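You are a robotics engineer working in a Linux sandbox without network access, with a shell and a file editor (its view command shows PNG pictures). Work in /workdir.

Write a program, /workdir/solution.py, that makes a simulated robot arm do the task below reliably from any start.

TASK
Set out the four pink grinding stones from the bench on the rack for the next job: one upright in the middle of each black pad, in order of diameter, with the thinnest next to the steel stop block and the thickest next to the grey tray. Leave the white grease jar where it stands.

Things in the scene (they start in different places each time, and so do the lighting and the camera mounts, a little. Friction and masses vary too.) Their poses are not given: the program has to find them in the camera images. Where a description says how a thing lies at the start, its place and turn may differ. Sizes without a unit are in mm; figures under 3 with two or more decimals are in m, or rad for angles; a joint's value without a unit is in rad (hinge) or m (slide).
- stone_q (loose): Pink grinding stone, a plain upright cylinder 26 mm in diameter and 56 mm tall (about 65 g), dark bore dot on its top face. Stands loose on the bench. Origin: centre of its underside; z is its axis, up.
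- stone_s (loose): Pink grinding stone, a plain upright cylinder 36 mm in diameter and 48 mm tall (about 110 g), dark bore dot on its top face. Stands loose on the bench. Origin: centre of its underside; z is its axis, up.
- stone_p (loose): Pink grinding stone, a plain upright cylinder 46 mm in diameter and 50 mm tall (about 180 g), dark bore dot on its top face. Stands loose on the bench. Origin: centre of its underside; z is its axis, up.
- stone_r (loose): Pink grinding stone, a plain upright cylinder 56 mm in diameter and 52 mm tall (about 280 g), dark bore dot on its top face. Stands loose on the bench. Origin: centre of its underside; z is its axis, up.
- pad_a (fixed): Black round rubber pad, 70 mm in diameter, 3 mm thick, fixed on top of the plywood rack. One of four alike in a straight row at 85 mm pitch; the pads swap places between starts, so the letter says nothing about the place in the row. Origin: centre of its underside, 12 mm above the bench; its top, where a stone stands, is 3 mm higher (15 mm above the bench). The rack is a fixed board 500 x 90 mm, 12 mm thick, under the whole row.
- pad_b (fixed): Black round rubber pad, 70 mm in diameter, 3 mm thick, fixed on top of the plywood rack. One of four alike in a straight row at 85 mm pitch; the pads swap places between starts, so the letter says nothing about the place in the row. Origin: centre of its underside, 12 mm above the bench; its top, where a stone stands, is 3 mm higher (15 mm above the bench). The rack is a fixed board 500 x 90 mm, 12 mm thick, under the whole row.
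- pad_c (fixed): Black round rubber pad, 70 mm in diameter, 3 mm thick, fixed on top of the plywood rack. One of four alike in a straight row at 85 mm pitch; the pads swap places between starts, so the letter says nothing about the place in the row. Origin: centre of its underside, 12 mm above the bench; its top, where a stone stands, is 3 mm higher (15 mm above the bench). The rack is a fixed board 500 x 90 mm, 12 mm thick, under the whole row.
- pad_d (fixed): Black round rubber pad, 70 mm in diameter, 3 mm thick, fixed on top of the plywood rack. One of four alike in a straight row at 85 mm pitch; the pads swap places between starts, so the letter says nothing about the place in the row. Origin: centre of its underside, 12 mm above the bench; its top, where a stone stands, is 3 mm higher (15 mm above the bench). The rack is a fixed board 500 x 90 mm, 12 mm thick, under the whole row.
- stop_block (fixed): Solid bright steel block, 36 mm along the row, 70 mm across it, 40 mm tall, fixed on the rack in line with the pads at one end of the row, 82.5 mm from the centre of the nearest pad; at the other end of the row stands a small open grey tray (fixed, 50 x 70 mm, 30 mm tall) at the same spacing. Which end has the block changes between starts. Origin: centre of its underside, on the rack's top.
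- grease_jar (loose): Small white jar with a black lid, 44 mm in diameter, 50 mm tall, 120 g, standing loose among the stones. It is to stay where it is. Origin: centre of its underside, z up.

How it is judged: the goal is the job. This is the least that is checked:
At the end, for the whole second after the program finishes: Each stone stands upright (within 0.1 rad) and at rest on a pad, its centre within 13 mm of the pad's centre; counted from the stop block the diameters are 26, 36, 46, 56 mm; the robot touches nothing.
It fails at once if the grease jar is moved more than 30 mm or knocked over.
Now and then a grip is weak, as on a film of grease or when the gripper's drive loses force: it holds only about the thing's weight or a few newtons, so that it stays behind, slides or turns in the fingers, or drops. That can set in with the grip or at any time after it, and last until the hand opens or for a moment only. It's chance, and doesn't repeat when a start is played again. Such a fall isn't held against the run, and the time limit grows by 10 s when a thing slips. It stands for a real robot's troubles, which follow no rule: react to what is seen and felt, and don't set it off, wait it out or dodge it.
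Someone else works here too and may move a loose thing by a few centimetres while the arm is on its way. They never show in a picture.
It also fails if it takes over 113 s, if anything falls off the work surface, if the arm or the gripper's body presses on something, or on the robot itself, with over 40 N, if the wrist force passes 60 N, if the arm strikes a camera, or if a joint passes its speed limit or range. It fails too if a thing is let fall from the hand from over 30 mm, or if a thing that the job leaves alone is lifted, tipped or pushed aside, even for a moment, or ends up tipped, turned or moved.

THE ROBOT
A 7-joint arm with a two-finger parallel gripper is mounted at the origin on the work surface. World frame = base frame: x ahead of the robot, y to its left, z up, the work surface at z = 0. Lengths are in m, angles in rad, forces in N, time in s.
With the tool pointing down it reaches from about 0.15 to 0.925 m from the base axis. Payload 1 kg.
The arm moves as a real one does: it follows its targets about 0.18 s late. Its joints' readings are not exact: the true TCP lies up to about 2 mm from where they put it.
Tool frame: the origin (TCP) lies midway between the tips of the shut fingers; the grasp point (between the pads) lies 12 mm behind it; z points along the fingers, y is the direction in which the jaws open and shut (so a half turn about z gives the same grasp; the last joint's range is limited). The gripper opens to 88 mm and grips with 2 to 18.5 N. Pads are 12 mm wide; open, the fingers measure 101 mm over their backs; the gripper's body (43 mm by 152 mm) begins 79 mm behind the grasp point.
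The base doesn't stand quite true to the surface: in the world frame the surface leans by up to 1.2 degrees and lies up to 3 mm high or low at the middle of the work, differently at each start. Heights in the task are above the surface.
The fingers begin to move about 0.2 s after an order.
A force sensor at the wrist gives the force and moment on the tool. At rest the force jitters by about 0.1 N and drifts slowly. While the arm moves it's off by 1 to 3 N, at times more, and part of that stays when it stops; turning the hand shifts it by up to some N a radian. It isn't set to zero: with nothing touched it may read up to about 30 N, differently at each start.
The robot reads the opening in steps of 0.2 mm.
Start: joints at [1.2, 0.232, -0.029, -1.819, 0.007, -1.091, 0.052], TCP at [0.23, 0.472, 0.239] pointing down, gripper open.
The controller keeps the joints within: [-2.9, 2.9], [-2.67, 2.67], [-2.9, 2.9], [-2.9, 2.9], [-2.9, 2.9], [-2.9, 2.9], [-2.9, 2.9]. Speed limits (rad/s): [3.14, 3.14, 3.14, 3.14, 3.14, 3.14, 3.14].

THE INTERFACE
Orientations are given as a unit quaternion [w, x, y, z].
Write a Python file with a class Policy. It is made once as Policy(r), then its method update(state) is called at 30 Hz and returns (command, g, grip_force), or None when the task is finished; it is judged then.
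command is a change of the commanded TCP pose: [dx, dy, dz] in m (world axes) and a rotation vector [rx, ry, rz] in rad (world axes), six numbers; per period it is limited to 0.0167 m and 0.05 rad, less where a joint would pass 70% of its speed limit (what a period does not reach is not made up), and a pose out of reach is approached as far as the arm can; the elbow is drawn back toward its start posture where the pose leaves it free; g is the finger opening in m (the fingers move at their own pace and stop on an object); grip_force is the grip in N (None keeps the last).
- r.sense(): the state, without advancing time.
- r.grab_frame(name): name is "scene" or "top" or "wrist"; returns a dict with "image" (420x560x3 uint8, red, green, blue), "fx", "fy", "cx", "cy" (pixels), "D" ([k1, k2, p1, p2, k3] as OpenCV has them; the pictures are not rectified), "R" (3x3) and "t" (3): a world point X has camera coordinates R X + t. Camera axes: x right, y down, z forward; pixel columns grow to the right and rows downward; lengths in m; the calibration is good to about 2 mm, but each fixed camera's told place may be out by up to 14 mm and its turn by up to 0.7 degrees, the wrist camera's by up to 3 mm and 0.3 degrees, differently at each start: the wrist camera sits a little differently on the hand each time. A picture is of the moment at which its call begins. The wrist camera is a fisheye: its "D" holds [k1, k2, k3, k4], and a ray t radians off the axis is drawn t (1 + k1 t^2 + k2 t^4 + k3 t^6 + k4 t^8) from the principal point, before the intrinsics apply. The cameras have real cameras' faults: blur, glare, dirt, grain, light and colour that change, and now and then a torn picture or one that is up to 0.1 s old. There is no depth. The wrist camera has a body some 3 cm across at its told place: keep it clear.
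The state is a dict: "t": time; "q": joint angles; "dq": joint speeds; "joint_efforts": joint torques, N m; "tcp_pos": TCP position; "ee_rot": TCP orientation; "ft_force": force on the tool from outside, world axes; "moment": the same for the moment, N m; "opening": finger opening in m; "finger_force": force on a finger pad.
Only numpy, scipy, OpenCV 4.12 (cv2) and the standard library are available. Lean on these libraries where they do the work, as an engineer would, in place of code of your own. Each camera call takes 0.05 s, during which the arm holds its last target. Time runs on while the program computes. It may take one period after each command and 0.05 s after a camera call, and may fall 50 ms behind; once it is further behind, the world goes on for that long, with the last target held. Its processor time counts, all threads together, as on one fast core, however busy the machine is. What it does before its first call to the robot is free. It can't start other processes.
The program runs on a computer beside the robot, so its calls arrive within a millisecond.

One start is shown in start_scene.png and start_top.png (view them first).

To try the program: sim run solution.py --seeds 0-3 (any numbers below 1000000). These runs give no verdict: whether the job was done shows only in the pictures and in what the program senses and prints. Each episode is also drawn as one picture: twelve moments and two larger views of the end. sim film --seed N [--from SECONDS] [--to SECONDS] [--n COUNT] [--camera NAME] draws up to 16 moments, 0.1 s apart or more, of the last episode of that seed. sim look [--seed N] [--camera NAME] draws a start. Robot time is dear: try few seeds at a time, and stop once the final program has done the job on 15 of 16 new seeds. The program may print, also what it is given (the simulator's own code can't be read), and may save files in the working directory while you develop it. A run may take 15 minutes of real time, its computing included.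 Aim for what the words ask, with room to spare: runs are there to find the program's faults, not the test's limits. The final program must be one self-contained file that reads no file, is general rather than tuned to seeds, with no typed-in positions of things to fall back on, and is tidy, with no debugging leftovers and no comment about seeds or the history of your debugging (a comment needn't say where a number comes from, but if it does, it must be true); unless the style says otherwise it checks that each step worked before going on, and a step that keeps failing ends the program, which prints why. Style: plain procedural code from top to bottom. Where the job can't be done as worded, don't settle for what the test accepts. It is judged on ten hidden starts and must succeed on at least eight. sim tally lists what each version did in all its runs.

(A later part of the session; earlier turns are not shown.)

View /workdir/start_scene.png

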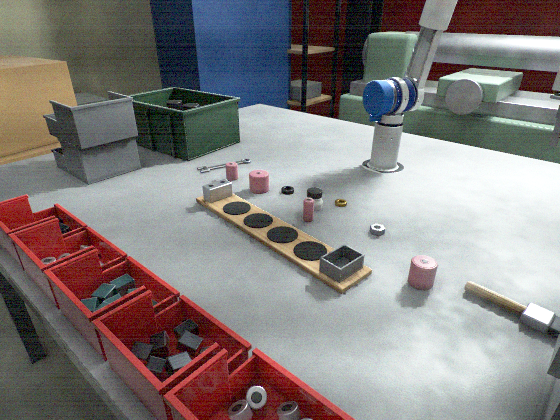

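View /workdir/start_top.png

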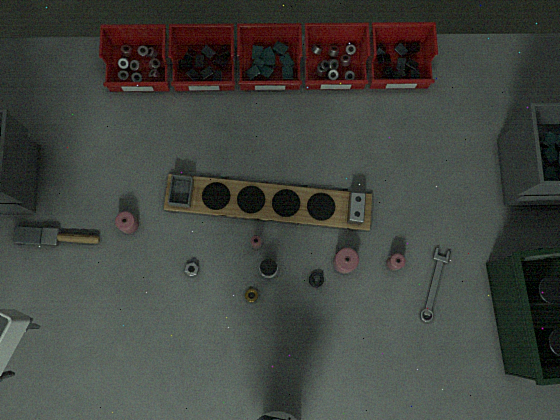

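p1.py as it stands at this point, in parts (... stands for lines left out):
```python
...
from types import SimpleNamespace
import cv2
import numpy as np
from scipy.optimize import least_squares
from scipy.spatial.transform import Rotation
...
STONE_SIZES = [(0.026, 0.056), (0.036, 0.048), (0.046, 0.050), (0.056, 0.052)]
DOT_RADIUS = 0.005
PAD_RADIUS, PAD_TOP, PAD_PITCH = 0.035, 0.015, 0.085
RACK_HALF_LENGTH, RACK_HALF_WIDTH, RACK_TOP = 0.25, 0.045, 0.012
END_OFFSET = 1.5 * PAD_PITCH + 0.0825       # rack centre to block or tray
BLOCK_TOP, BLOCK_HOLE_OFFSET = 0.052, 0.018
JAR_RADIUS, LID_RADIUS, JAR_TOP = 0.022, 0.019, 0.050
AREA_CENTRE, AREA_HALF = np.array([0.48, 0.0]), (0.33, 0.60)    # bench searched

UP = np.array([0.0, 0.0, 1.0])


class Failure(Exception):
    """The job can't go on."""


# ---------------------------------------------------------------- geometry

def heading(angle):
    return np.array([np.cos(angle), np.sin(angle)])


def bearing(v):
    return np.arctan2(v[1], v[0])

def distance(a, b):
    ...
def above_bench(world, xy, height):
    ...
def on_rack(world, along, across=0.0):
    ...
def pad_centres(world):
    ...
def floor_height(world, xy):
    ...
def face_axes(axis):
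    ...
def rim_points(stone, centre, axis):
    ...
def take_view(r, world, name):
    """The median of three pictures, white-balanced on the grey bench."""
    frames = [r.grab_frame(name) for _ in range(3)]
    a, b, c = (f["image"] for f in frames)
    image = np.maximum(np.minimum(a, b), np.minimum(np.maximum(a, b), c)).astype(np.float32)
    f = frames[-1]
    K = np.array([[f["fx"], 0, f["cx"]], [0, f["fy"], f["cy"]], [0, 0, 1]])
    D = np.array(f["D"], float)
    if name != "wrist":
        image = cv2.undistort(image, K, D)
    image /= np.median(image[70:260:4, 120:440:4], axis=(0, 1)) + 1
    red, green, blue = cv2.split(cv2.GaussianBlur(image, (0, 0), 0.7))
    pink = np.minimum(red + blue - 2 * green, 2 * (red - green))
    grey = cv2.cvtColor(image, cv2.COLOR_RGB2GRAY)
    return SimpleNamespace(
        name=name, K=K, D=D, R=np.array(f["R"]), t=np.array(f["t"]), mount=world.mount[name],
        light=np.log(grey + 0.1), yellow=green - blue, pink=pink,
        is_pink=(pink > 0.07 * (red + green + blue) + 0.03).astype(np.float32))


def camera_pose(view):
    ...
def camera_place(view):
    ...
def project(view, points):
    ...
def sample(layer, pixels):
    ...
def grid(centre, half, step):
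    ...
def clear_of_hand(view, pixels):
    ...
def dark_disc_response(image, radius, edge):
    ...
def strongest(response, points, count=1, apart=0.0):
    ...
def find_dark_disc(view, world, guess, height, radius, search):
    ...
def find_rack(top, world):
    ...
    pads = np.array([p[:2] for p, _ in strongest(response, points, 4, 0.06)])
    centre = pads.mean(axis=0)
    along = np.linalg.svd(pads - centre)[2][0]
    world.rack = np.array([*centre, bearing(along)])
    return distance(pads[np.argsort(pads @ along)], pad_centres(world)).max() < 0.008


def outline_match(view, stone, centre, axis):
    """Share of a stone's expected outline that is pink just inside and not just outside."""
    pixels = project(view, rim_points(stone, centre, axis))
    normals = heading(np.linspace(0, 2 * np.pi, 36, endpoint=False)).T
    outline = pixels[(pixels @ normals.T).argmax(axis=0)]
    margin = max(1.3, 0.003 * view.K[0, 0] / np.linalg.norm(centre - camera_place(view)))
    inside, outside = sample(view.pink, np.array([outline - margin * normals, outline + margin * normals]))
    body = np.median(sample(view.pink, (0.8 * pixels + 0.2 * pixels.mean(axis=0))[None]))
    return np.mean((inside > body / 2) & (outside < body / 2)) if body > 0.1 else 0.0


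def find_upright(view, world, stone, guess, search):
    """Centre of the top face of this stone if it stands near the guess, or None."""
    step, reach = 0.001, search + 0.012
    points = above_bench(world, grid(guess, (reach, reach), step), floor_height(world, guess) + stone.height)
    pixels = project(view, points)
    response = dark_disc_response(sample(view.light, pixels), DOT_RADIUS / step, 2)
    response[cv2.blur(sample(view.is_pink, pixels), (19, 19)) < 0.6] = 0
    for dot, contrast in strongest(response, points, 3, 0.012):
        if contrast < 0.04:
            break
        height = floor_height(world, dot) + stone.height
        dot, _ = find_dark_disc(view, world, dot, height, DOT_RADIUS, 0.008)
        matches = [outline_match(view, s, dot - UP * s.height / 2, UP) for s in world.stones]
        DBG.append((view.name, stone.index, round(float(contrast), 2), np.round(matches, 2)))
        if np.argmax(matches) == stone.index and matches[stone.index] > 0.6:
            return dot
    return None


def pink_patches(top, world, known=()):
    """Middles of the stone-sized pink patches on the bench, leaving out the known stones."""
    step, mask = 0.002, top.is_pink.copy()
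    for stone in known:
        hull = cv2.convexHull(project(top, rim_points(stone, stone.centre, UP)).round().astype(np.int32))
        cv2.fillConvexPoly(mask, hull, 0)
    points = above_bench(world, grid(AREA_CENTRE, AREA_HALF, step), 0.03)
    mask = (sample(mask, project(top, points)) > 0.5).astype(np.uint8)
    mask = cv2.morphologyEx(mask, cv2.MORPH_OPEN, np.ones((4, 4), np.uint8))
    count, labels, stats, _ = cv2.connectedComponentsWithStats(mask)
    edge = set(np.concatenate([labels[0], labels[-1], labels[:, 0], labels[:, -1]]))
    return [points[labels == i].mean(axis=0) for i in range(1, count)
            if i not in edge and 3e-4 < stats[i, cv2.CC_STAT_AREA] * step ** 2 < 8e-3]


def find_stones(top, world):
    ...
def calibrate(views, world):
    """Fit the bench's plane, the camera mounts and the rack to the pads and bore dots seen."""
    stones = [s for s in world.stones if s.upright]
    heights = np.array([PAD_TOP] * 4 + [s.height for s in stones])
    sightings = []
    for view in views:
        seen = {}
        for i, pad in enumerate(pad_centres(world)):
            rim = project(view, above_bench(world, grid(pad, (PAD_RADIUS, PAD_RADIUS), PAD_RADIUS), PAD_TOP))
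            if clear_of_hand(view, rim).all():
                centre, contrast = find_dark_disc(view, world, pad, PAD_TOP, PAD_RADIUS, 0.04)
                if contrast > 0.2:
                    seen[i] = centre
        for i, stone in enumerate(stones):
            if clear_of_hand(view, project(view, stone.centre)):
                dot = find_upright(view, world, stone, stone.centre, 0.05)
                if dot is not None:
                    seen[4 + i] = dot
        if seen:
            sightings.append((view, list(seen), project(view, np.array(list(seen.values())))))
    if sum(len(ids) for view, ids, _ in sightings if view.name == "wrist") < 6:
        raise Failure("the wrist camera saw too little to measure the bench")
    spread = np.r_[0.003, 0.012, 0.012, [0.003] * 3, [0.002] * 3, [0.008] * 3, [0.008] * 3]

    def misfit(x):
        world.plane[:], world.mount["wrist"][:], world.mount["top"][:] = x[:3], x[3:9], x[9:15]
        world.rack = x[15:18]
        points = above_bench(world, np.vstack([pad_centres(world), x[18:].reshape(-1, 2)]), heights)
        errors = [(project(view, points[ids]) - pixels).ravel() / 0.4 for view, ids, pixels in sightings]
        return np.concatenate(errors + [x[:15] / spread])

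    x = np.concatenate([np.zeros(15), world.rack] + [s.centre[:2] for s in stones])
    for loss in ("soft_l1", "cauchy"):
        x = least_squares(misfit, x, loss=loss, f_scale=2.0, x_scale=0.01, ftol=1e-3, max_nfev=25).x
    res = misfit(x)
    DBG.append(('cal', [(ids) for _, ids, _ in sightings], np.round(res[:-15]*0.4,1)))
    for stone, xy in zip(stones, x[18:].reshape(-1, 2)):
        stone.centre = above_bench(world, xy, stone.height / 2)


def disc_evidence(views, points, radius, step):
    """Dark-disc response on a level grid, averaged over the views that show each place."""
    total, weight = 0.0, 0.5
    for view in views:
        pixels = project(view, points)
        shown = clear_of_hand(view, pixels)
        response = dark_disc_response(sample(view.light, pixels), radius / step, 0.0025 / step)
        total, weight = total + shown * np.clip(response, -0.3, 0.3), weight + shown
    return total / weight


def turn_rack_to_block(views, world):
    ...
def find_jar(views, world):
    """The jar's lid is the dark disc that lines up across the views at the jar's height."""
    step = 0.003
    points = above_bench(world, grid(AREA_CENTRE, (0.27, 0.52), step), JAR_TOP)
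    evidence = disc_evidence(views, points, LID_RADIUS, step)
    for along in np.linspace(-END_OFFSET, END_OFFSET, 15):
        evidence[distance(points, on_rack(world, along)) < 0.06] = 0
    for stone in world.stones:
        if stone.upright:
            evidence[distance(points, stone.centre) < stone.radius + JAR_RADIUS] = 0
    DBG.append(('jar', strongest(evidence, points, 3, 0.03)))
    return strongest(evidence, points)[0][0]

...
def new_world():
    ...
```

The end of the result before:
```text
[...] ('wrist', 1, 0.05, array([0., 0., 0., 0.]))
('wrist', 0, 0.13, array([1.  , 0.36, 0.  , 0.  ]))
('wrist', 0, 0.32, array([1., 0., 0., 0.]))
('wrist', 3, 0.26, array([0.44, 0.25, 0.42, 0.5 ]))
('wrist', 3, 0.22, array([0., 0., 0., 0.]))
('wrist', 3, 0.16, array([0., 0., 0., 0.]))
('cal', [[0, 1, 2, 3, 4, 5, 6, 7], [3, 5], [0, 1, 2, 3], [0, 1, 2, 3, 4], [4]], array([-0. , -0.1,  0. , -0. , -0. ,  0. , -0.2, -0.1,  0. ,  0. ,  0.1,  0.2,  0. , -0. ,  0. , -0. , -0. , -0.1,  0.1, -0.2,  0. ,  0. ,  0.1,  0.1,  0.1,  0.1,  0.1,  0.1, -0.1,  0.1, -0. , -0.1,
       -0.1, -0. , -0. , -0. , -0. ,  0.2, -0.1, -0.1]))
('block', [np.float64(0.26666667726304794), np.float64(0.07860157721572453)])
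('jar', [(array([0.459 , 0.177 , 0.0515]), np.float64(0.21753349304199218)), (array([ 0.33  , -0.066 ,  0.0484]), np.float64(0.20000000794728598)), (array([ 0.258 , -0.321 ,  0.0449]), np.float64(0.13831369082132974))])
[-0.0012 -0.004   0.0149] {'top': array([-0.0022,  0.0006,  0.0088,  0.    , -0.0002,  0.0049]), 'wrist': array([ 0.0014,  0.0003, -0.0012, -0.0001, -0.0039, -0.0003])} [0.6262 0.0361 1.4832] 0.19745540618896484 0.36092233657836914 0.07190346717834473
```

```bash
cd /workdir; cat > t2.py <<'E'
exec(open('t1.py').read().split('for p in')[0])
rows=[]
for p in sorted(glob.glob('d/sv_*')):
    log,fr=pickle.load(open(p,'rb')); w=new_world()
    top=take_view(R(fr),w,'top'); find_rack(top,w); find_stones(top,w)
    r=R(fr[8:]); views=[top]+[take_view(r,w,'wrist') for i in range(4)]
    calibrate(views,w); ims=[fr[0]]+fr[8::3]
    row=[[],[],[]]
    for s in w.stones:
        best=min(range(1,5),key=lambda i:distance(camera_place(views[i]),s.centre))
        for i in (0,best):
            v=views[i]; px=project(v,rim_points(s,s.centre,UP)); c=px.mean(0).round().astype(int)
            sl=np.s_[c[1]-22:c[1]+22,c[0]-22:c[0]+22]
            im=ims[i]['image'][sl][:,:,::-1]; f=im.astype(float)
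            a=cv2.resize(im,None,fx=5,fy=5,interpolation=cv2.INTER_CUBIC)
            b=cv2.cvtColor(cv2.resize(np.clip(v.pink[sl]*250+20,0,255).astype(np.uint8),None,fx=5,fy=5),cv2.COLOR_GRAY2BGR)
            h=cv2.convexHull((((px-c+22)+.5)*5-.5).round().astype(np.int32))
            cv2.polylines(b,[h],True,(0,255,0),1)
            row[0].append(a);row[1].append(b)
    rows+= [np.hstack(row[0]),np.hstack(row[1])]
cv2.imwrite('m.png',np.vstack(rows[:8]))
E
python3 t2.py
```

View /workdir/m.png

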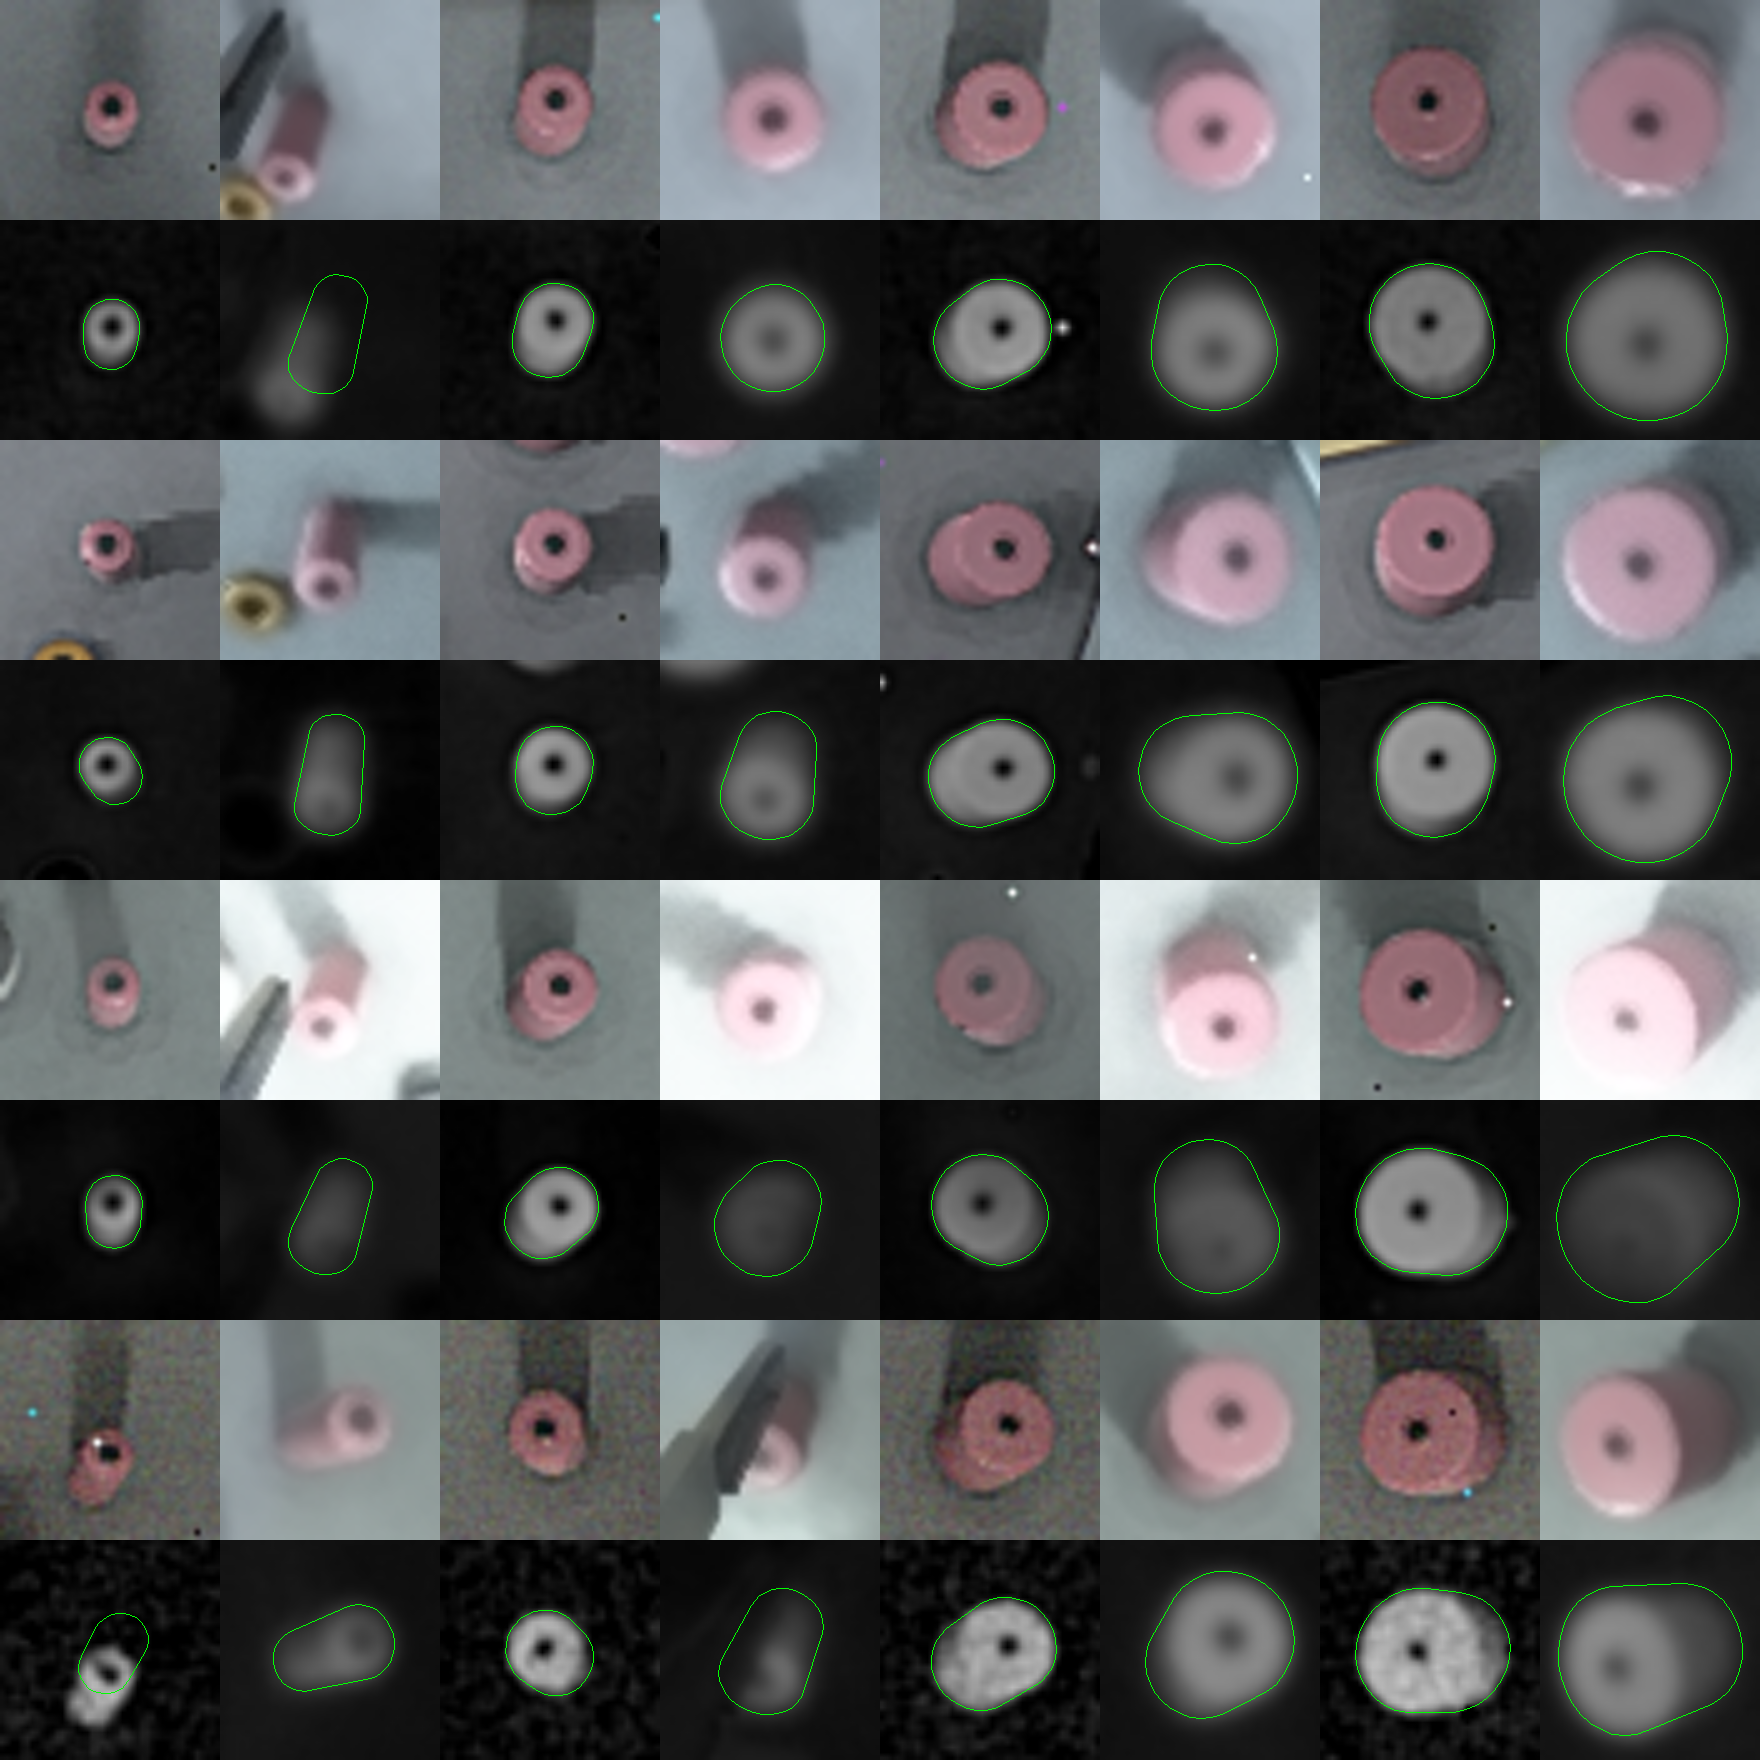

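```bash
cd /workdir; python3 - <<'E'
s=open('p1.py').read()
s=s[:s.index('DBG=[]')]
import re
s=s.replace('''    red, green, blue = cv2.split(cv2.GaussianBlur(image, (0, 0), 0.7))
    pink = np.minimum(red + blue - 2 * green, 2 * (red - green))
''','''    red, green, blue = cv2.split(cv2.GaussianBlur(image, (0, 0), 0.7))
    pink = np.minimum(red + blue - 2 * green, 2 * (red - green)) / ((red + green + blue) / 3 + 0.1)
''').replace('''yellow=green - blue, pink=pink,
        is_pink=(pink > 0.07 * (red + green + blue) + 0.03).astype(np.float32))''','''yellow=green - blue, pink=np.maximum(pink, 0))''')
a=s.index('def outline_match'); b=s.index('def pink_patches')
s=s[:a]+'''def outline_match(view, stone, centre, axis):
    """How fully the pink ends at a stone's expected outline: 0 not at all, 1 a perfect edge."""
    pixels = project(view, rim_points(stone, centre, axis)).astype(np.float32)
    hull = cv2.convexHull(pixels)[:, 0]
    hull = np.vstack([hull, hull[:1]])
    run = np.r_[0, np.cumsum(distance(hull[1:], hull[:-1]))]
    outline = np.column_stack([np.interp(np.arange(40) * run[-1] / 40, run, c) for c in hull.T])
    tangents = np.roll(outline, -1, axis=0) - np.roll(outline, 1, axis=0)
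    normals = tangents[:, ::-1] * (1, -1) / (np.linalg.norm(tangents, axis=1, keepdims=True) + 1e-6)
    margin = 2.5 if view.name == "wrist" else 1.2
    inner = (outline + outline.mean(axis=0)) / 2
    body, inside, outside = sample(view.pink, np.array([inner, outline - margin * normals, outline + margin * normals]))
    level = max(np.median(body), 0.08)
    return np.mean(np.minimum(inside, level) - np.minimum(outside, level)) / level


def find_upright(view, world, stone, guess, search):
    """Centre of the top face of this stone if it stands near the guess, or None."""
    step, reach = 0.001, search + 0.012
    points = above_bench(world, grid(guess, (reach, reach), step), floor_height(world, guess) + stone.height)
    pixels = project(view, points)
    response = dark_disc_response(sample(view.light, pixels), DOT_RADIUS / step, 2)
    response[cv2.blur(sample(view.pink, pixels), (19, 19)) < 0.04] = 0
    best, best_match = None, 0.35
    for dot, contrast in strongest(response, points, 4, 0.012):
        if contrast < 0.06:
            break
        dot, _ = find_dark_disc(view, world, dot, floor_height(world, dot) + stone.height, DOT_RADIUS, 0.008)
        matches = [outline_match(view, s, dot - UP * s.height / 2, UP) for s in world.stones]
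        leeway = 0.15 if view.name == "wrist" else 0.0
        if matches[stone.index] > max(best_match, max(matches) - leeway - 1e-6):
            best, best_match = dot, matches[stone.index]
    return best


'''+s[b:]
s=s.replace('step, mask = 0.002, top.is_pink.copy()','step, mask = 0.002, top.pink.copy()').replace("project(top, points)) > 0.5)","project(top, points)) > 0.2)")
s=s.replace('''    res = misfit(x)
''','''    misfit(x)
''')
s=s.replace("total, weight = 0.0, 0.5","total, weight = 0.0, 2.0").replace("-0.3, 0.3), weight","-0.25, 0.25), weight")
s=s.replace("    return strongest(evidence, points)[0][0]\n",'''    peaks = strongest(evidence, points, 3, 0.04)
    return [p for p, strength in peaks if strength > 0.8 * peaks[0][1]]
''')
s=''.join(l for l in s.splitlines(True) if 'DBG' not in l)
s=s.replace('''UP = np.array([0.0, 0.0, 1.0])
''','''# The hand and its motions, in m, N and s.  Heights are above the bench.
PERIOD = 1 / 30
FULL_OPENING, FINGER_THICKNESS, FINGER_RADIUS = 0.088, 0.0065, 0.007
JAW_GAP = 0.009                             # each side of a stone, jaws open
GRIP_FORCE = 18.5
TIP_HEIGHT = 0.018                          # fingertips above a gripped stone's underside
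HOVER_HEIGHT, SURVEY_HEIGHT = 0.10, 0.13    # of the fingertips
LOW_CARRY, HIGH_CARRY = 0.030, 0.085        # of a carried stone's underside
TRAVEL_SPEED, CARRY_SPEED, LOWER_SPEED, TOUCH_SPEED = 0.35, 0.20, 0.08, 0.015
TURN_SPEED = 1.2
BUMP_FORCE, TOUCH_FORCE = 12.0, 4.0
PLACE_TOLERANCE = 0.006
MAX_TRIES = 5

UP = np.array([0.0, 0.0, 1.0])
''')
s=s.replace('''    """The job can't go on."""
''','''    """The job can't go on."""


class Setback(Exception):
    """A step didn't work and can be tried again."""
''')
s+='''
def find_clutter(top, world):
    """Places with sharp edges in the top view: small parts and tools lying about."""
    points = above_bench(world, grid(AREA_CENTRE, AREA_HALF, 0.002), 0.01)
    light = sample(top.light, project(top, points))
    detail = cv2.GaussianBlur(light, (0, 0), 1.0) - cv2.GaussianBlur(light, (0, 0), 2.5)
    clutter = points[np.abs(detail) > 0.09]
    for stone in world.stones:
        if stone.upright:
            for end in (-0.5, 0.5):
                face, eye = stone.centre + UP * end * stone.height, camera_place(top)
                shown_at = face + (face - eye) * (face[2] - 0.01) / (eye[2] - face[2])
                clutter = clutter[distance(clutter, shown_at) > stone.radius + 0.008]
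    return clutter


# ---------------------------------------------------------------- planning

def tall_things(world, moving):
    """Discs (x, y, radius) covering whatever a low hand could hit."""
    discs = [(*jar[:2], JAR_RADIUS + 0.003) for jar in world.jars]
    discs += [(*on_rack(world, end, side), radius)
              for end, radius in ((-END_OFFSET, 0.025), (END_OFFSET, 0.031)) for side in (-0.018, 0.018)]
    discs += [(*s.centre[:2], s.radius if s.upright else np.hypot(s.radius, s.height / 2))
              for s in world.stones if s is not moving]
    return np.array(discs)


def finger_places(xy, yaw, radius):
    side = (radius + FINGER_THICKNESS / 2) * heading(yaw + np.pi / 2)
    return np.array([xy[:2] + side, xy[:2] - side])


def choose_yaw(world, stone, pad):
    """The hand's turn that keeps the open fingers furthest from other things."""
    discs = tall_things(world, stone)
    clutter = world.clutter[distance(world.clutter, stone.centre) < 0.08]
    easy = (bearing(stone.centre) + bearing(pad)) / 2

    def merit(yaw):
        at_stone = finger_places(stone.centre, yaw, stone.radius + JAW_GAP)
        fingers = np.vstack([at_stone, finger_places(pad, yaw, stone.radius + JAW_GAP)])
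        gaps = distance(fingers[:, None], discs) - discs[:, 2] - FINGER_RADIUS
        low_gap = distance(at_stone[:, None], clutter).min(initial=0.02)
        return 3 * min(gaps[:2].min(), 0.03) + 3 * min(gaps[2:].min(), 0.015) + low_gap - 0.005 * abs(yaw - easy)

    return max(easy + np.linspace(-np.pi / 2, np.pi / 2, 25), key=merit)


def swept_gap(starts, ends, discs):
    """Least gap between each straight run of a point and each disc."""
    run = (ends - starts)[:, None]
    to_disc = discs[:, :2] - starts[:, None]
    share = np.clip((to_disc * run).sum(-1) / ((run * run).sum(-1) + 1e-9), 0, 1)
    return distance(to_disc, share[..., None] * run) - discs[:, 2]


def plan_carry(world, stone, start, goal, yaw):
    """Way points and height for a carry: low and round the other things, else over them."""
    discs = tall_things(world, stone)
    middle = (start[:2] + goal[:2]) / 2
    vias = np.vstack([middle, grid(middle, (0.25, 0.40), 0.015).reshape(-1, 2)])
    vias = vias[(np.linalg.norm(vias, axis=1) > 0.3) & (np.linalg.norm(vias, axis=1) < 0.78)]
    parts = [(np.zeros(2), stone.radius)]
    parts += [(offset, FINGER_RADIUS) for offset in finger_places(np.zeros(2), yaw, stone.radius)]
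    cost = distance(vias, start) + distance(vias, goal)
    for end in (start[:2], goal[:2]):
        gap = np.min([swept_gap(vias + o, end[None] + o, discs) - size for o, size in parts], axis=0)
        gap_at_end = np.min([distance(end + o, discs) - discs[:, 2] - size for o, size in parts], axis=0)
        cost += 8 * np.maximum(np.minimum(gap_at_end, 0.04) - gap, 0).max(axis=1)
        cost[(gap < np.minimum(gap_at_end - 0.001, 0.018)).any(axis=1)] = np.inf
    if np.isinf(cost.min()):
        return [goal[:2]], HIGH_CARRY
    via = vias[cost.argmin()]
    straight = swept_gap(start[None, :2], goal[None, :2], np.array([[*via, 0.0]])).item() < 0.001
    return ([goal[:2]] if straight else [via, goal[:2]]), LOW_CARRY


# ---------------------------------------------------------------- moving

def pointing_down(yaw):
    return Rotation.from_euler("xz", [np.pi, yaw])


def measured_pose(arm):
    return np.array(arm.state["tcp_pos"]), Rotation.from_quat(arm.state["ee_rot"], scalar_first=True)


def command(arm, pos, rot):
    """One period: move the commanded pose to pos, rot."""
    change = np.r_[pos - arm.pos, (rot * arm.rot.inv()).as_rotvec()]
    arm.pos, arm.rot = pos, rot
    yield change, arm.opening, GRIP_FORCE


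def wait(arm, seconds):
    for _ in range(round(seconds / PERIOD)):
        yield from command(arm, arm.pos, arm.rot)


def settle(arm):
    """Wait until the arm has been still for longer than a picture can be old."""
    yield from wait(arm, 0.15)
    for _ in range(30):
        if np.abs(arm.state["dq"]).max() < 0.025:
            break
        yield from wait(arm, PERIOD)
    yield from wait(arm, 0.07)


def move(arm, pos, rot=None, speed=TRAVEL_SPEED, bump=BUMP_FORCE, holding=None):
    """Move smoothly in a straight line and stop; gives up on a bump or on losing the held stone."""
    rot = arm.rot if rot is None else rot
    force = np.array(arm.state["ft_force"])
    for _ in range(3):
        from_pos, from_rot = arm.pos, arm.rot
        turn, length = (rot * from_rot.inv()).as_rotvec(), np.linalg.norm(pos - from_pos)
        seconds = max(1.5 * length / speed, 1.5 * np.linalg.norm(turn) / TURN_SPEED, 2.2 * np.sqrt(length), 0.1)
        for u in np.linspace(0, 1, int(seconds / PERIOD) + 2)[1:]:
            u = u * u * (3 - 2 * u)
            yield from command(arm, from_pos + u * (pos - from_pos), Rotation.from_rotvec(u * turn) * from_rot)
            if np.linalg.norm(arm.state["ft_force"] - force) > bump:
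                yield from halt(arm)
                raise Setback("the hand bumped into something")
            if holding is not None and arm.state["opening"] < 2 * holding.radius - 0.005:
                yield from halt(arm)
                raise Setback("the stone dropped out of the hand")
        yield from settle(arm)
        at_pos, at_rot = measured_pose(arm)
        if np.linalg.norm(at_pos - pos) < 0.004 and (at_rot * rot.inv()).magnitude() < 0.03:
            return
        arm.pos, arm.rot = at_pos, at_rot
    raise Setback("the arm didn't reach its target")


def halt(arm):
    """Draw the commanded position back to where the hand is now."""
    pos = measured_pose(arm)[0]
    for waypoint in np.linspace(arm.pos, pos, int(np.linalg.norm(pos - arm.pos) / 0.008) + 2)[1:]:
        yield from command(arm, waypoint, arm.rot)
    yield from settle(arm)


def set_jaws(arm, opening):
    """Order an opening and wait until the fingers have stopped."""
    arm.opening = min(opening, FULL_OPENING)
    yield from wait(arm, 0.3)
    for _ in range(25):
        before = arm.state["opening"]
        yield from wait(arm, 0.1)
        if abs(arm.state["opening"] - before) < 0.0005:
            break


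def rise(arm, world):
    height = above_bench(world, arm.pos, HOVER_HEIGHT)[2]
    if arm.pos[2] < height - 0.002:
        yield from move(arm, np.r_[arm.pos[:2], height], speed=CARRY_SPEED, bump=2 * BUMP_FORCE)


def touch_down(arm, lowest):
    """Lower slowly until the held stone meets its support, or down to the lowest height."""
    force = arm.state["ft_force"][2]
    while arm.pos[2] > lowest and arm.state["ft_force"][2] - force < TOUCH_FORCE:
        yield from command(arm, arm.pos - UP * TOUCH_SPEED * PERIOD, arm.rot)
    print("   touch", round(arm.state["tcp_pos"][2] - lowest, 4), round(arm.state["ft_force"][2] - force, 1))
    yield from halt(arm)


# ---------------------------------------------------------------- steps of the job

def overview(arm, world):
    """With the arm parked, find all the stones in the top view."""
    top = take_view(arm.r, world, "top")
    patches = find_stones(top, world)
    for stone in world.stones:
        if not stone.upright:
            if not patches:
                raise Failure(f"can't find the {stone.name}")
            stone.centre = patches[0] if stone.centre is None else min(patches, key=lambda p: distance(p, stone.centre))
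    return top


def survey(arm, world):
    """Learn the layout: first from the top camera, then closely with the wrist camera."""
    for _ in range(MAX_TRIES):
        top = take_view(arm.r, world, "top")
        if find_rack(top, world):
            break
        yield from wait(arm, 0.3)
    else:
        raise Failure("can't find the four pads")
    top = overview(arm, world)
    near_side = min(s.centre[0] for s in world.stones) - 0.03
    stops = [(np.array([max(near_side, 0.33), y]), y) for y in np.linspace(0.3, -0.3, 4)]
    for end, yaw in zip(sorted(pad_centres(world)[[0, 3]], key=lambda p: p[1]), (-1.0, 0.8)):
        stops.append((end - 0.1 * heading(yaw), yaw))
    views = [top]
    for xy, yaw in stops:
        yield from move(arm, above_bench(world, xy, SURVEY_HEIGHT), pointing_down(yaw))
        views.append(take_view(arm.r, world, "wrist"))
    calibrate(views, world)
    turn_rack_to_block(views, world)
    world.jars = find_jar(views, world)
    world.clutter = find_clutter(top, world)


def look_at(arm, world, stone):
    """Update this stone's place, and its neighbours', from a wrist view."""
    view = take_view(arm.r, world, "wrist")
    for other in world.stones:
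        in_sight = distance(other.centre, arm.pos) < 0.25 and clear_of_hand(view, project(view, other.centre))
        if other is stone or (other.upright and in_sight):
            dot = find_upright(view, world, other, other.centre, 0.06)
            taken = dot is None or any(distance(dot, s.centre) < s.radius for s in world.stones if s is not other)
            if not taken:
                other.centre = dot - UP * other.height / 2
            elif other is stone:
                raise Setback("it isn't standing where expected")


def grip_point(stone):
    return stone.centre + UP * (TIP_HEIGHT - stone.height / 2)


def close_on(arm, stone):
    yield from set_jaws(arm, 0.0)
    if abs(arm.state["opening"] - 2 * stone.radius) > 0.004:
        raise Setback(f"the jaws closed to {arm.state['opening'] * 1000:.0f} mm")


def pick(arm, world, stone, pad):
    """Grip an upright stone, looking again at each stage of the way down; returns the hand's yaw."""
    arm.opening = 2 * (stone.radius + JAW_GAP)
    for _ in range(MAX_TRIES):
        yaw = choose_yaw(world, stone, pad)
        yield from move(arm, above_bench(world, stone.centre, HOVER_HEIGHT), pointing_down(yaw))
        for tips, speed in ((stone.height + 0.008, CARRY_SPEED), (TIP_HEIGHT, LOWER_SPEED), (None, None)):
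            look_at(arm, world, stone)
            print("   off", np.round(1000 * (stone.centre - arm.pos)[:2], 1))
            if distance(stone.centre, arm.pos) > 0.004:
                break
            if tips is None:
                yield from close_on(arm, stone)
                return yaw
            yield from move(arm, stone.centre + UP * (tips - stone.height / 2), speed=speed, bump=8.0)
        yield from rise(arm, world)
    raise Setback("it keeps shifting under the hand")


def dot_in_hand(arm, world, stone):
    """Where the held stone's bore dot appears, across the bench from the fingertips."""
    view = take_view(arm.r, world, "wrist")
    tips = measured_pose(arm)[0]
    height = tips[2] - above_bench(world, tips, 0.0)[2] + stone.height - TIP_HEIGHT
    dot, contrast = find_dark_disc(view, world, tips, height, DOT_RADIUS, 0.012)
    print("   dot", np.round(1000 * (dot - tips)[:2], 1), round(float(contrast), 2), arm.state["opening"], arm.state["finger_force"])
    return (dot - tips)[:2]


def set_down(arm, world, stone, slipped):
    """Lower the held stone onto what is beneath it and let go."""
    resting = above_bench(world, arm.pos, floor_height(world, arm.pos) + TIP_HEIGHT)
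    if not slipped:
        yield from move(arm, resting + UP * 0.006, speed=LOWER_SPEED, holding=stone)
    yield from touch_down(arm, resting[2] - 0.006)
    stone.centre = resting + UP * (stone.height / 2 - TIP_HEIGHT)
    yield from set_jaws(arm, 2 * (stone.radius + JAW_GAP))
    yield from rise(arm, world)


def carry(arm, world, stone, pad, yaw):
    """Take the gripped stone to its pad; if it slips on the way, set it down where it is."""
    gripped = dot_in_hand(arm, world, stone)
    waypoints, height = plan_carry(world, stone, arm.pos, pad - gripped, yaw)
    print("   plan", np.round(waypoints, 3).tolist(), height)
    for xy in [arm.pos[:2]] + waypoints:
        yield from move(arm, above_bench(world, xy, height + TIP_HEIGHT), speed=CARRY_SPEED, holding=stone)
        slipped = distance(dot_in_hand(arm, world, stone), gripped) > 0.003
        if slipped:
            print(f"the {stone.name} slipped in the fingers")
            break
    yield from set_down(arm, world, stone, slipped)


def in_place(world, stone):
    return stone.upright and distance(stone.centre, pad_centres(world)[stone.index]) < PLACE_TOLERANCE


def next_stone(arm, world):
    """The nearest stone still to be placed whose pad is free, or None."""
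    def blocked(stone):
        pad = pad_centres(world)[stone.index]
        return any(distance(s.centre, pad) < s.radius + stone.radius + 0.015 for s in world.stones if s is not stone)

    waiting = [s for s in world.stones if not in_place(world, s)]
    return min(waiting, key=lambda s: (blocked(s), distance(s.centre, arm.pos)), default=None)


def park_and_look(arm, world):
    yield from rise(arm, world)
    yield from move(arm, *arm.park)
    overview(arm, world)


def job(arm):
    world = SimpleNamespace(
        plane=np.zeros(3), mount={"top": np.zeros(6), "wrist": np.zeros(6)}, rack=None, jars=None, clutter=None,
        stones=[SimpleNamespace(index=i, name=f"{d * 1000:.0f} mm stone", radius=d / 2, height=h,
                                centre=None, upright=False, tries=0) for i, (d, h) in enumerate(STONE_SIZES)])
    arm.pos, arm.rot = arm.park = measured_pose(arm)
    arm.world = world
    yield from survey(arm, world)
    while (stone := next_stone(arm, world)) is not None:
        stone.tries += 1
        if stone.tries > MAX_TRIES:
            raise Failure(f"the {stone.name} is still not on its pad after {MAX_TRIES} tries")
        pad = pad_centres(world)[stone.index]
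        try:
            yaw = yield from pick(arm, world, stone, pad)
            yield from carry(arm, world, stone, pad, yaw)
            look_at(arm, world, stone)
            print(f"{arm.state['t']:.1f} s: {stone.name} stands {distance(stone.centre, pad) * 1000:.1f} mm from its pad's centre")
        except Setback as reason:
            print(f"{arm.state['t']:.1f} s: {stone.name}: {reason}")
            yield from set_jaws(arm, 2 * (stone.radius + JAW_GAP))
            yield from park_and_look(arm, world)
            continue
        if next_stone(arm, world) is None:
            yield from park_and_look(arm, world)
    errors = distance([s.centre for s in world.stones], pad_centres(world))
    print("done; the top camera has the stones off centre by", np.round(errors * 1000, 1), "mm")


class Policy:
    def __init__(self, r):
        self.arm = SimpleNamespace(r=r, state=None, pos=None, rot=None, park=None, opening=FULL_OPENING)
        self.steps = job(self.arm)

    def update(self, state):
        self.arm.state = state
        try:
            return next(self.steps, None)
        except (Failure, Setback) as reason:
            print("stopped:", reason)
            return None
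'''
open('solution.py','w').write(s)
E
cat > rec.txt <<'E'


import pickle, time, traceback, hashlib
_P = Policy
class _R:
    def __init__(s, r): s.r = r; s.fr = []
    def sense(s): return s.r.sense()
    def grab_frame(s, n):
        f = s.r.grab_frame(n); s.fr.append(dict(f, name=n, time=s.t)); return f
class Policy(_P):
    def __init__(s, r):
        s.rr = _R(r); s.log = []; _P.__init__(s, s.rr)
    def update(s, st):
        s.rr.t = st['t']
        try: out = _P.update(s, st)
        except Exception: print(traceback.format_exc()); out = None
        s.log.append(dict(st, cmd=s.arm.pos, g=s.arm.opening))
        if out is None:
            w = _W[0]
            name = 'd/run_%d.pkl' % (time.time() * 1000)
            print(name, 'plane', w.plane.round(4), 'wrist', w.mount['wrist'].round(4), 'jars', np.round(w.jars, 3).tolist() if w.jars else None)
            pickle.dump((s.log, s.rr.fr, w), open(name, 'wb'))
        return out
_W = []
_survey = survey
def survey(arm, world):
    _W[:] = [world]
    yield from _survey(arm, world)
E
cat > go.sh <<'E'
cat solution.py $2 rec.txt > dev.py; sim run dev.py --seeds $1
E
sh go.sh 0-2
```

```text
seed 0: stopped at 115.81 s: the program stopped with an error, or used up its computing time (115.81 s, 1.76 s of it while the program computed)
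  peaks (forces smoothed over 0.04 s; joint_speed as a share of its limit): {'wrist_N': 8.89, 'joint_speed': 0.41}
  printed:
    Traceback (most recent call last):
      File "/workdir/dev.py", line 717, in update
        pickle.dump((s.log, s.rr.fr, w), open(name, 'wb'))
        ~~~~~~~~~~~^^^^^^^^^^^^^^^^^^^^^^^^^^^^^^^^^^^^^^^
    OSError: [Errno 27] File too large
       off [-0.5 -0.8]
       off [0.  0.3]
       off [ 0.  -0.3]
       dot [0.2 0. ] 0.27 0.025688 18.497590720653534
       plan [[0.623, -0.084]] 0.03
       dot [ 6.5 10. ] 0.14 0.025935 2.179141379892826
    the 26 mm stone slipped in the fingers
       touch 0.003 0.8
    28.0 s: 26 mm stone stands 162.6 mm from its pad's centre
       off [0. 0.]
       off [0. 0.]
       off [-0.2 -0.3]
       dot [ 0.2 -0.3] 0.27 0.025688 18.497049808502197
       plan [[0.623, -0.083]] 0.03
       dot [ 0.2 -0.5] 0.34 0.025688 18.49653661251068
       dot [0.5 0. ] 0.27 0.025688 18.495821356773376
       touch 0.0076 6.7
    36.8 s: 26 mm stone stands 0.8 mm from its pad's centre
       off [-0.8  0. ]
       off [-0.2  0. ]
       off [-0.2  0. ]
       dot [-0.2  0. ] 0.17 0.035567999999999995 18.493567407131195
       plan [[0.545, -0.021], [0.64, -0.0]] 0.03
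       dot [-0.2  0. ] 0.17 0.035567999999999995 18.48343849182129
       dot [-0.2  0. ] 0.24 0.035567999999999995 18.483315110206604
       dot [-0.2  0.2] 0.29 0.035567999999999995 18.483255207538605
       touch 0.0072 4.9
    50.5 s: 36 mm stone stands 0.4 mm from its pad's centre
       off [-0.5 -0.3]
       off [ 0.2 -0.3]
       off [0. 0.]
       dot [ 0.5 -0.5] 0.2 0.045695 18.486401438713074
       plan [[0.656, 0.084]] 0.03
       dot [ 0.2 -0.5] 0.22 0.045695 18.476397693157196
       dot [ 0.5 -0.5] 0.21 0.045695 18.47664713859558
       touch 0.008 6.2
    62.5 s: 46 mm stone: it isn't standing where expected
       off [-0.2 -0.8]
       off [0.  0.2]
       off [ 0.2 -0.2]
       dot [ 0.5 -0.5] 0.19 0.055575 18.493299186229706
       plan [[0.524, 0.22], [0.672, 0.167]] 0.03
       dot [ 0.5 -0.5] 0.23 0.055575 18.481298089027405
       dot [ 0.5 -0.5] 0.3 0.055575 18.481222093105316
       dot [ 0.5 -0.3] 0.31 0.055575 18.481336534023285
       touch 0.0089 5.0
    78.8 s: 56 mm stone stands 1.5 mm from its pad's centre
       off [-5.5 -4.8]
       off [-0.2  0.3]
       off [ 0.  -0.3]
       off [-0.2 -0.3]
       dot [ 0.5 -0.8] 0.41 0.055575 18.50235790014267
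       plan [[0.672, 0.167]] 0.03
       dot [ 0.2 -0.8] 0.42 0.055575 18.4993377327919
       dot [ 0.2 -0.3] 0.43 0.055575 18.49972039461136
       touch 0.0063 4.9
    93.5 s: 56 mm stone stands 0.5 mm from its pad's centre
       off [ 0.2 -0.3]
       off [0.  0.3]
       off [-0.2 -0.5]
       dot [ 0.2 -0.5] 0.41 0.055575 18.50118577480316
       plan [[0.673, 0.167]] 0.03
       dot [ 0.2 -0.8] 0.42 0.055575 18.49927693605423
       dot [ 0.2 -0.5] 0.42 0.055575 18.49850445985794
       touch 0.0063 5.7
    100.9 s: 56 mm stone stands 0.4 mm from its pad's centre
       off [0.2 0. ]
       off [-0.2 -0.3]
       off [0. 0.]
       dot [ 0.5 -0.3] 0.4 0.055575 18.501467406749725
       plan [[0.672, 0.167]] 0.03
       dot [ 0.5 -0.5] 0.41 0.055575 18.498845994472504
       dot [ 0.5 -0.3] 0.42 0.055575 18.49881649017334
       touch 0.0064 6.1
    108.3 s: 56 mm stone stands 0.4 mm from its pad's centre
       off [0.2 0. ]
       off [-0.2  0. ]
       off [ 0.  -0.3]
       dot [ 0.5 -0.5] 0.41 0.055575 18.501564860343933
       plan [[0.672, 0.167]] 0.03
       dot [ 0.5 -0.5] 0.42 0.055575 18.499197363853455
       dot [ 0.5 -0.5] 0.42 0.055575 18.498731553554535
       touch 0.0064 5.5
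    115.7 s: 56 mm stone stands 0.5 mm from its pad's centre
    stopped: the 56 mm stone is still not on its pad after 5 tries
    d/run_1799220124136.pkl plane [ 0.0018 -0.0074  0.0113] wrist [ 0.0004 -0.0025 -0.0047  0.0006  0.001  -0.0004] jars [[0.489, 0.039, 0.052]]
seed 1: stopped at 78.25 s: the program stopped with an error, or used up its computing time (78.25 s, 1.5 s of it while the program computed)
  peaks (forces smoothed over 0.04 s; joint_speed as a share of its limit): {'wrist_N': 8.92, 'joint_speed': 0.45}
  printed:
    Traceback (most recent call last):
      File "/workdir/dev.py", line 717, in update
        pickle.dump((s.log, s.rr.fr, w), open(name, 'wb'))
        ~~~~~~~~~~~^^^^^^^^^^^^^^^^^^^^^^^^^^^^^^^^^^^^^^^
    OSError: [Errno 27] File too large
       off [ 0.2 -0.8]
       off [0. 0.]
       off [-0.2  0.3]
       dot [0.2 0.3] 0.44 0.025688 18.461711844429374
       plan [[0.634, 0.035]] 0.03
       dot [0.2 0. ] 0.46 0.025688 18.45782658085227
       dot [0.2 0.3] 0.47 0.025688 18.458074992522597
       touch 0.0076 6.4
    29.2 s: 26 mm stone stands 0.8 mm from its pad's centre
       off [-1. -1.]
       off [0.  0.3]
       off [ 0.  -0.3]
       dot [ 0.  -0.3] 0.46 0.055575 18.494539260864258
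       plan [[0.533, 0.015], [0.588, 0.287]] 0.03
       dot [ 0.  -0.3] 0.48 0.055575 18.486742079257965
       dot [0. 0.] 0.47 0.055575 18.486582934856415
       dot [ 0.2 -0.2] 0.47 0.055575 18.486599922180176
       touch 0.006 4.9
    42.0 s: 56 mm stone: it isn't standing where expected
       off [-3.8 -7. ]
       off [-0.2 -0.2]
       off [0.  0.2]
       off [ 0.  -0.2]
       dot [0.2 0. ] 0.51 0.055575 18.495425172150135
       plan [[0.587, 0.286]] 0.03
       dot [ 0.2 -0.2] 0.51 0.055575 18.46991552039981
       dot [0.2 0. ] 0.51 0.055575 18.470230903476477
       touch 0.0064 6.8
    56.0 s: 56 mm stone stands 0.4 mm from its pad's centre
       off [0. 0.]
       off [0. 0.]
       off [0. 0.]
       dot [0.2 0. ] 0.51 0.055575 18.491332379635423
       plan [[0.587, 0.286]] 0.03
       dot [0.2 0. ] 0.51 0.055575 18.46997338696383
       dot [0.2 0. ] 0.51 0.055575 18.46984660020098
       touch 0.0064 6.6
    63.4 s: 56 mm stone stands 0.3 mm from its pad's centre
       off [0. 0.]
       off [0. 0.]
       off [0. 0.]
       dot [0.5 0. ] 0.51 0.055575 18.48945240257308
       plan [[0.587, 0.286]] 0.03
       dot [0.5 0. ] 0.51 0.055575 18.469938961789012
       dot [0.2 0. ] 0.51 0.055575 18.470128626795486
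       touch 0.0064 6.7
    70.7 s: 56 mm stone stands 0.0 mm from its pad's centre
       off [0. 0.]
       off [0. 0.]
       off [0. 0.]
       dot [0.2 0. ] 0.51 0.055575 18.48731021862477
       plan [[0.587, 0.286]] 0.03
       dot [ 0.5 -0.2] 0.52 0.055575 18.46865193801932
       dot [0.2 0. ] 0.51 0.055575 18.468210194259882
       touch 0.0064 6.1
    78.1 s: 56 mm stone stands 0.2 mm from its pad's centre
    stopped: the 56 mm stone is still not on its pad after 5 tries
    d/run_1799220074628.pkl plane [-0.0004 -0.0216  0.0006] wrist [-0.0002  0.0004 -0.003  -0.0025  0.0002 -0.0001] jars [[0.468, 0.288, 0.05]]
seed 2: stopped at 123.01 s: out of time (123.01 s, 3.17 s of it while the program computed)
  peaks (forces smoothed over 0.04 s; joint_speed as a share of its limit): {'wrist_N': 10.33, 'joint_speed': 0.49}; upsets: ['stone_q was moved 19 mm at 28.1 s']
  printed:
       off [-0.5  0. ]
       off [0. 0.]
       off [ 0.  -0.3]
       dot [ 0.  -0.3] 0.26 0.035567999999999995 18.45845246454701
       plan [[0.43, 0.156], [0.524, 0.11]] 0.03
       dot [ 0.  -0.3] 0.27 0.035567999999999995 18.450999599299394
       dot [0.2 0. ] 0.23 0.035567999999999995 18.45120491751004
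       dot [0.2 0. ] 0.21 0.035567999999999995 18.451083539257525
       touch 0.0078 8.8
    27.1 s: 36 mm stone stands 0.6 mm from its pad's centre
       off [15.2 -8.8]
       off [-0.2  0.3]
       off [-0.2  0. ]
       off [-0.2 -0.3]
       dot [-0.5  0. ] 0.36 0.025688 18.476067956071347
       plan [[0.617, 0.137], [0.538, 0.194]] 0.03
       dot [1.5 0.5] 0.35 0.025688 18.499993979930878
       dot [1.5 0.8] 0.3 0.025688 18.499826788902283
       dot [1.5 0.3] 0.33 0.025688 18.499800860881805
       touch 0.0093 7.8
    40.6 s: 26 mm stone stands 1.3 mm from its pad's centre
       off [-0.8 -1. ]
       off [0.2 0.2]
       off [ 0.  -0.5]
       dot [0.2 0. ] 0.37 0.055575 18.49127233028412
       plan [[0.303, -0.029], [0.496, -0.058]] 0.03
       dot [ 0.  -0.2] 0.39 0.055575 18.482472002506256
       dot [0.2 0. ] 0.4 0.055575 18.48250776529312
       dot [0.2 0. ] 0.4 0.055575 18.482624888420105
       touch 0.007 6.8
    56.3 s: 56 mm stone stands 0.2 mm from its pad's centre
       off [-0.8  0.2]
       off [0. 0.]
       off [0. 0.]
       dot [ 0.  -0.2] 0.15 0.045695 18.489126563072205
       plan [[0.653, -0.064], [0.51, 0.026]] 0.03
       dot [ 0.  -0.2] 0.16 0.045695 18.472322523593903
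       dot [0.2 0.3] 0.25 0.045695 18.472054302692413
       dot [-0.2  0. ] 0.3 0.045695 18.472687304019928
       touch 0.0075 6.2
    71.5 s: 46 mm stone: it isn't standing where expected
       off [-6.2 -3.5]
    80.4 s: 46 mm stone: it isn't standing where expected
       off [-5.  -3.2]
    89.4 s: 46 mm stone: it isn't standing where expected
       off [-5.2 -3.5]
    98.3 s: 46 mm stone: it isn't standing where expected
       off [-5.2 -3.3]
    107.2 s: 46 mm stone: it isn't standing where expected
       off [-4.5 -2.3]
       off [0.2 0. ]
       off [-0.2  0. ]
       off [-0.2 -0.3]
       dot [0. 0.] 0.33 0.055575 18.49925547838211
       plan [[0.496, -0.058]] 0.03
       dot [ 0.  -0.3] 0.34 0.055575 18.499307334423065
       dot [ 0.  -0.3] 0.34 0.055575 18.499629199504852
       touch 0.0067 9.7
seed 0 drawn, picture: /workdir/pics/film_10_0.png
seed 1 drawn, picture: /workdir/pics/film_10_1.png
seed 2 drawn, picture: /workdir/pics/film_10_2.png
3 run
```

View /workdir/pics/film_10_0.png

```bash
cd /workdir; ls -la d; sim film --seed 0 --from 19 --to 28 --n 16 --camera wrist
```

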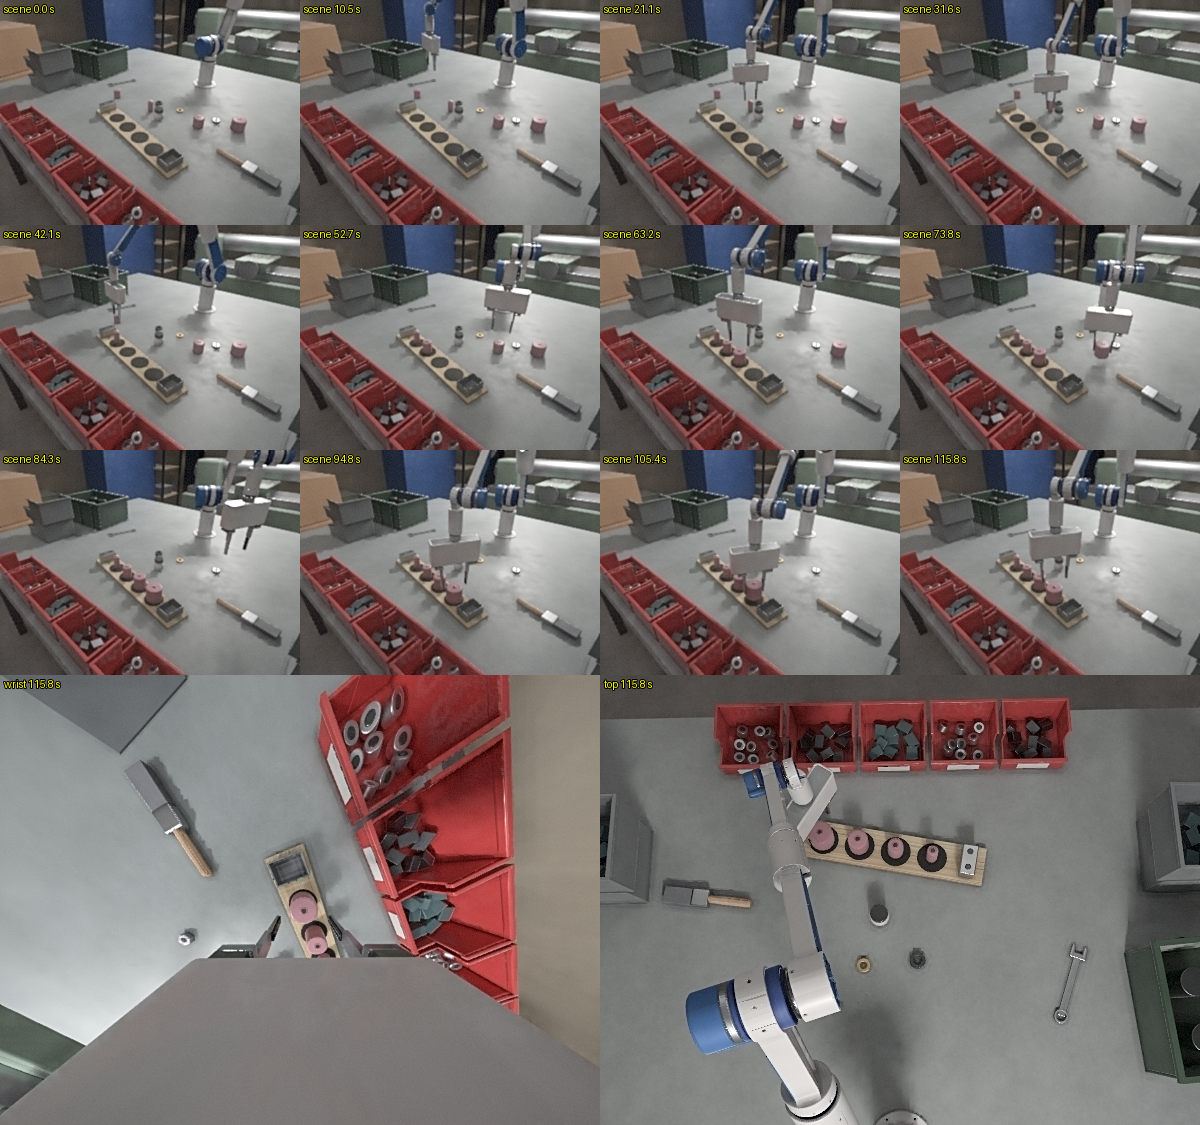

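```text
total 235344
drwxr-xr-x 2 agent agent     4096 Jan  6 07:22 .
drwxr-xr-x 4 agent agent     4096 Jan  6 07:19 ..
-rw-r--r-- 1 agent agent 21461828 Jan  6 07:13 probe.pkl
-rw-r--r-- 1 agent agent 67108864 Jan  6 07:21 run_1799220074628.pkl
-rw-r--r-- 1 agent agent 67108864 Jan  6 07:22 run_1799220124136.pkl
-rw-r--r-- 1 agent agent 14214443 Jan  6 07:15 sv_1799219700809.pkl
-rw-r--r-- 1 agent agent 14214443 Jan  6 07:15 sv_1799219701010.pkl
-rw-r--r-- 1 agent agent 14214443 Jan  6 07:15 sv_1799219701506.pkl
-rw-r--r-- 1 agent agent 14214443 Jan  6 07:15 sv_1799219702079.pkl
-rw-r--r-- 1 agent agent 14214976 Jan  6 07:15 sv_1799219709784.pkl
-rw-r--r-- 1 agent agent 14214976 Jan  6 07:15 sv_1799219709960.pkl
picture: /workdir/pics/part_0_0.png
```

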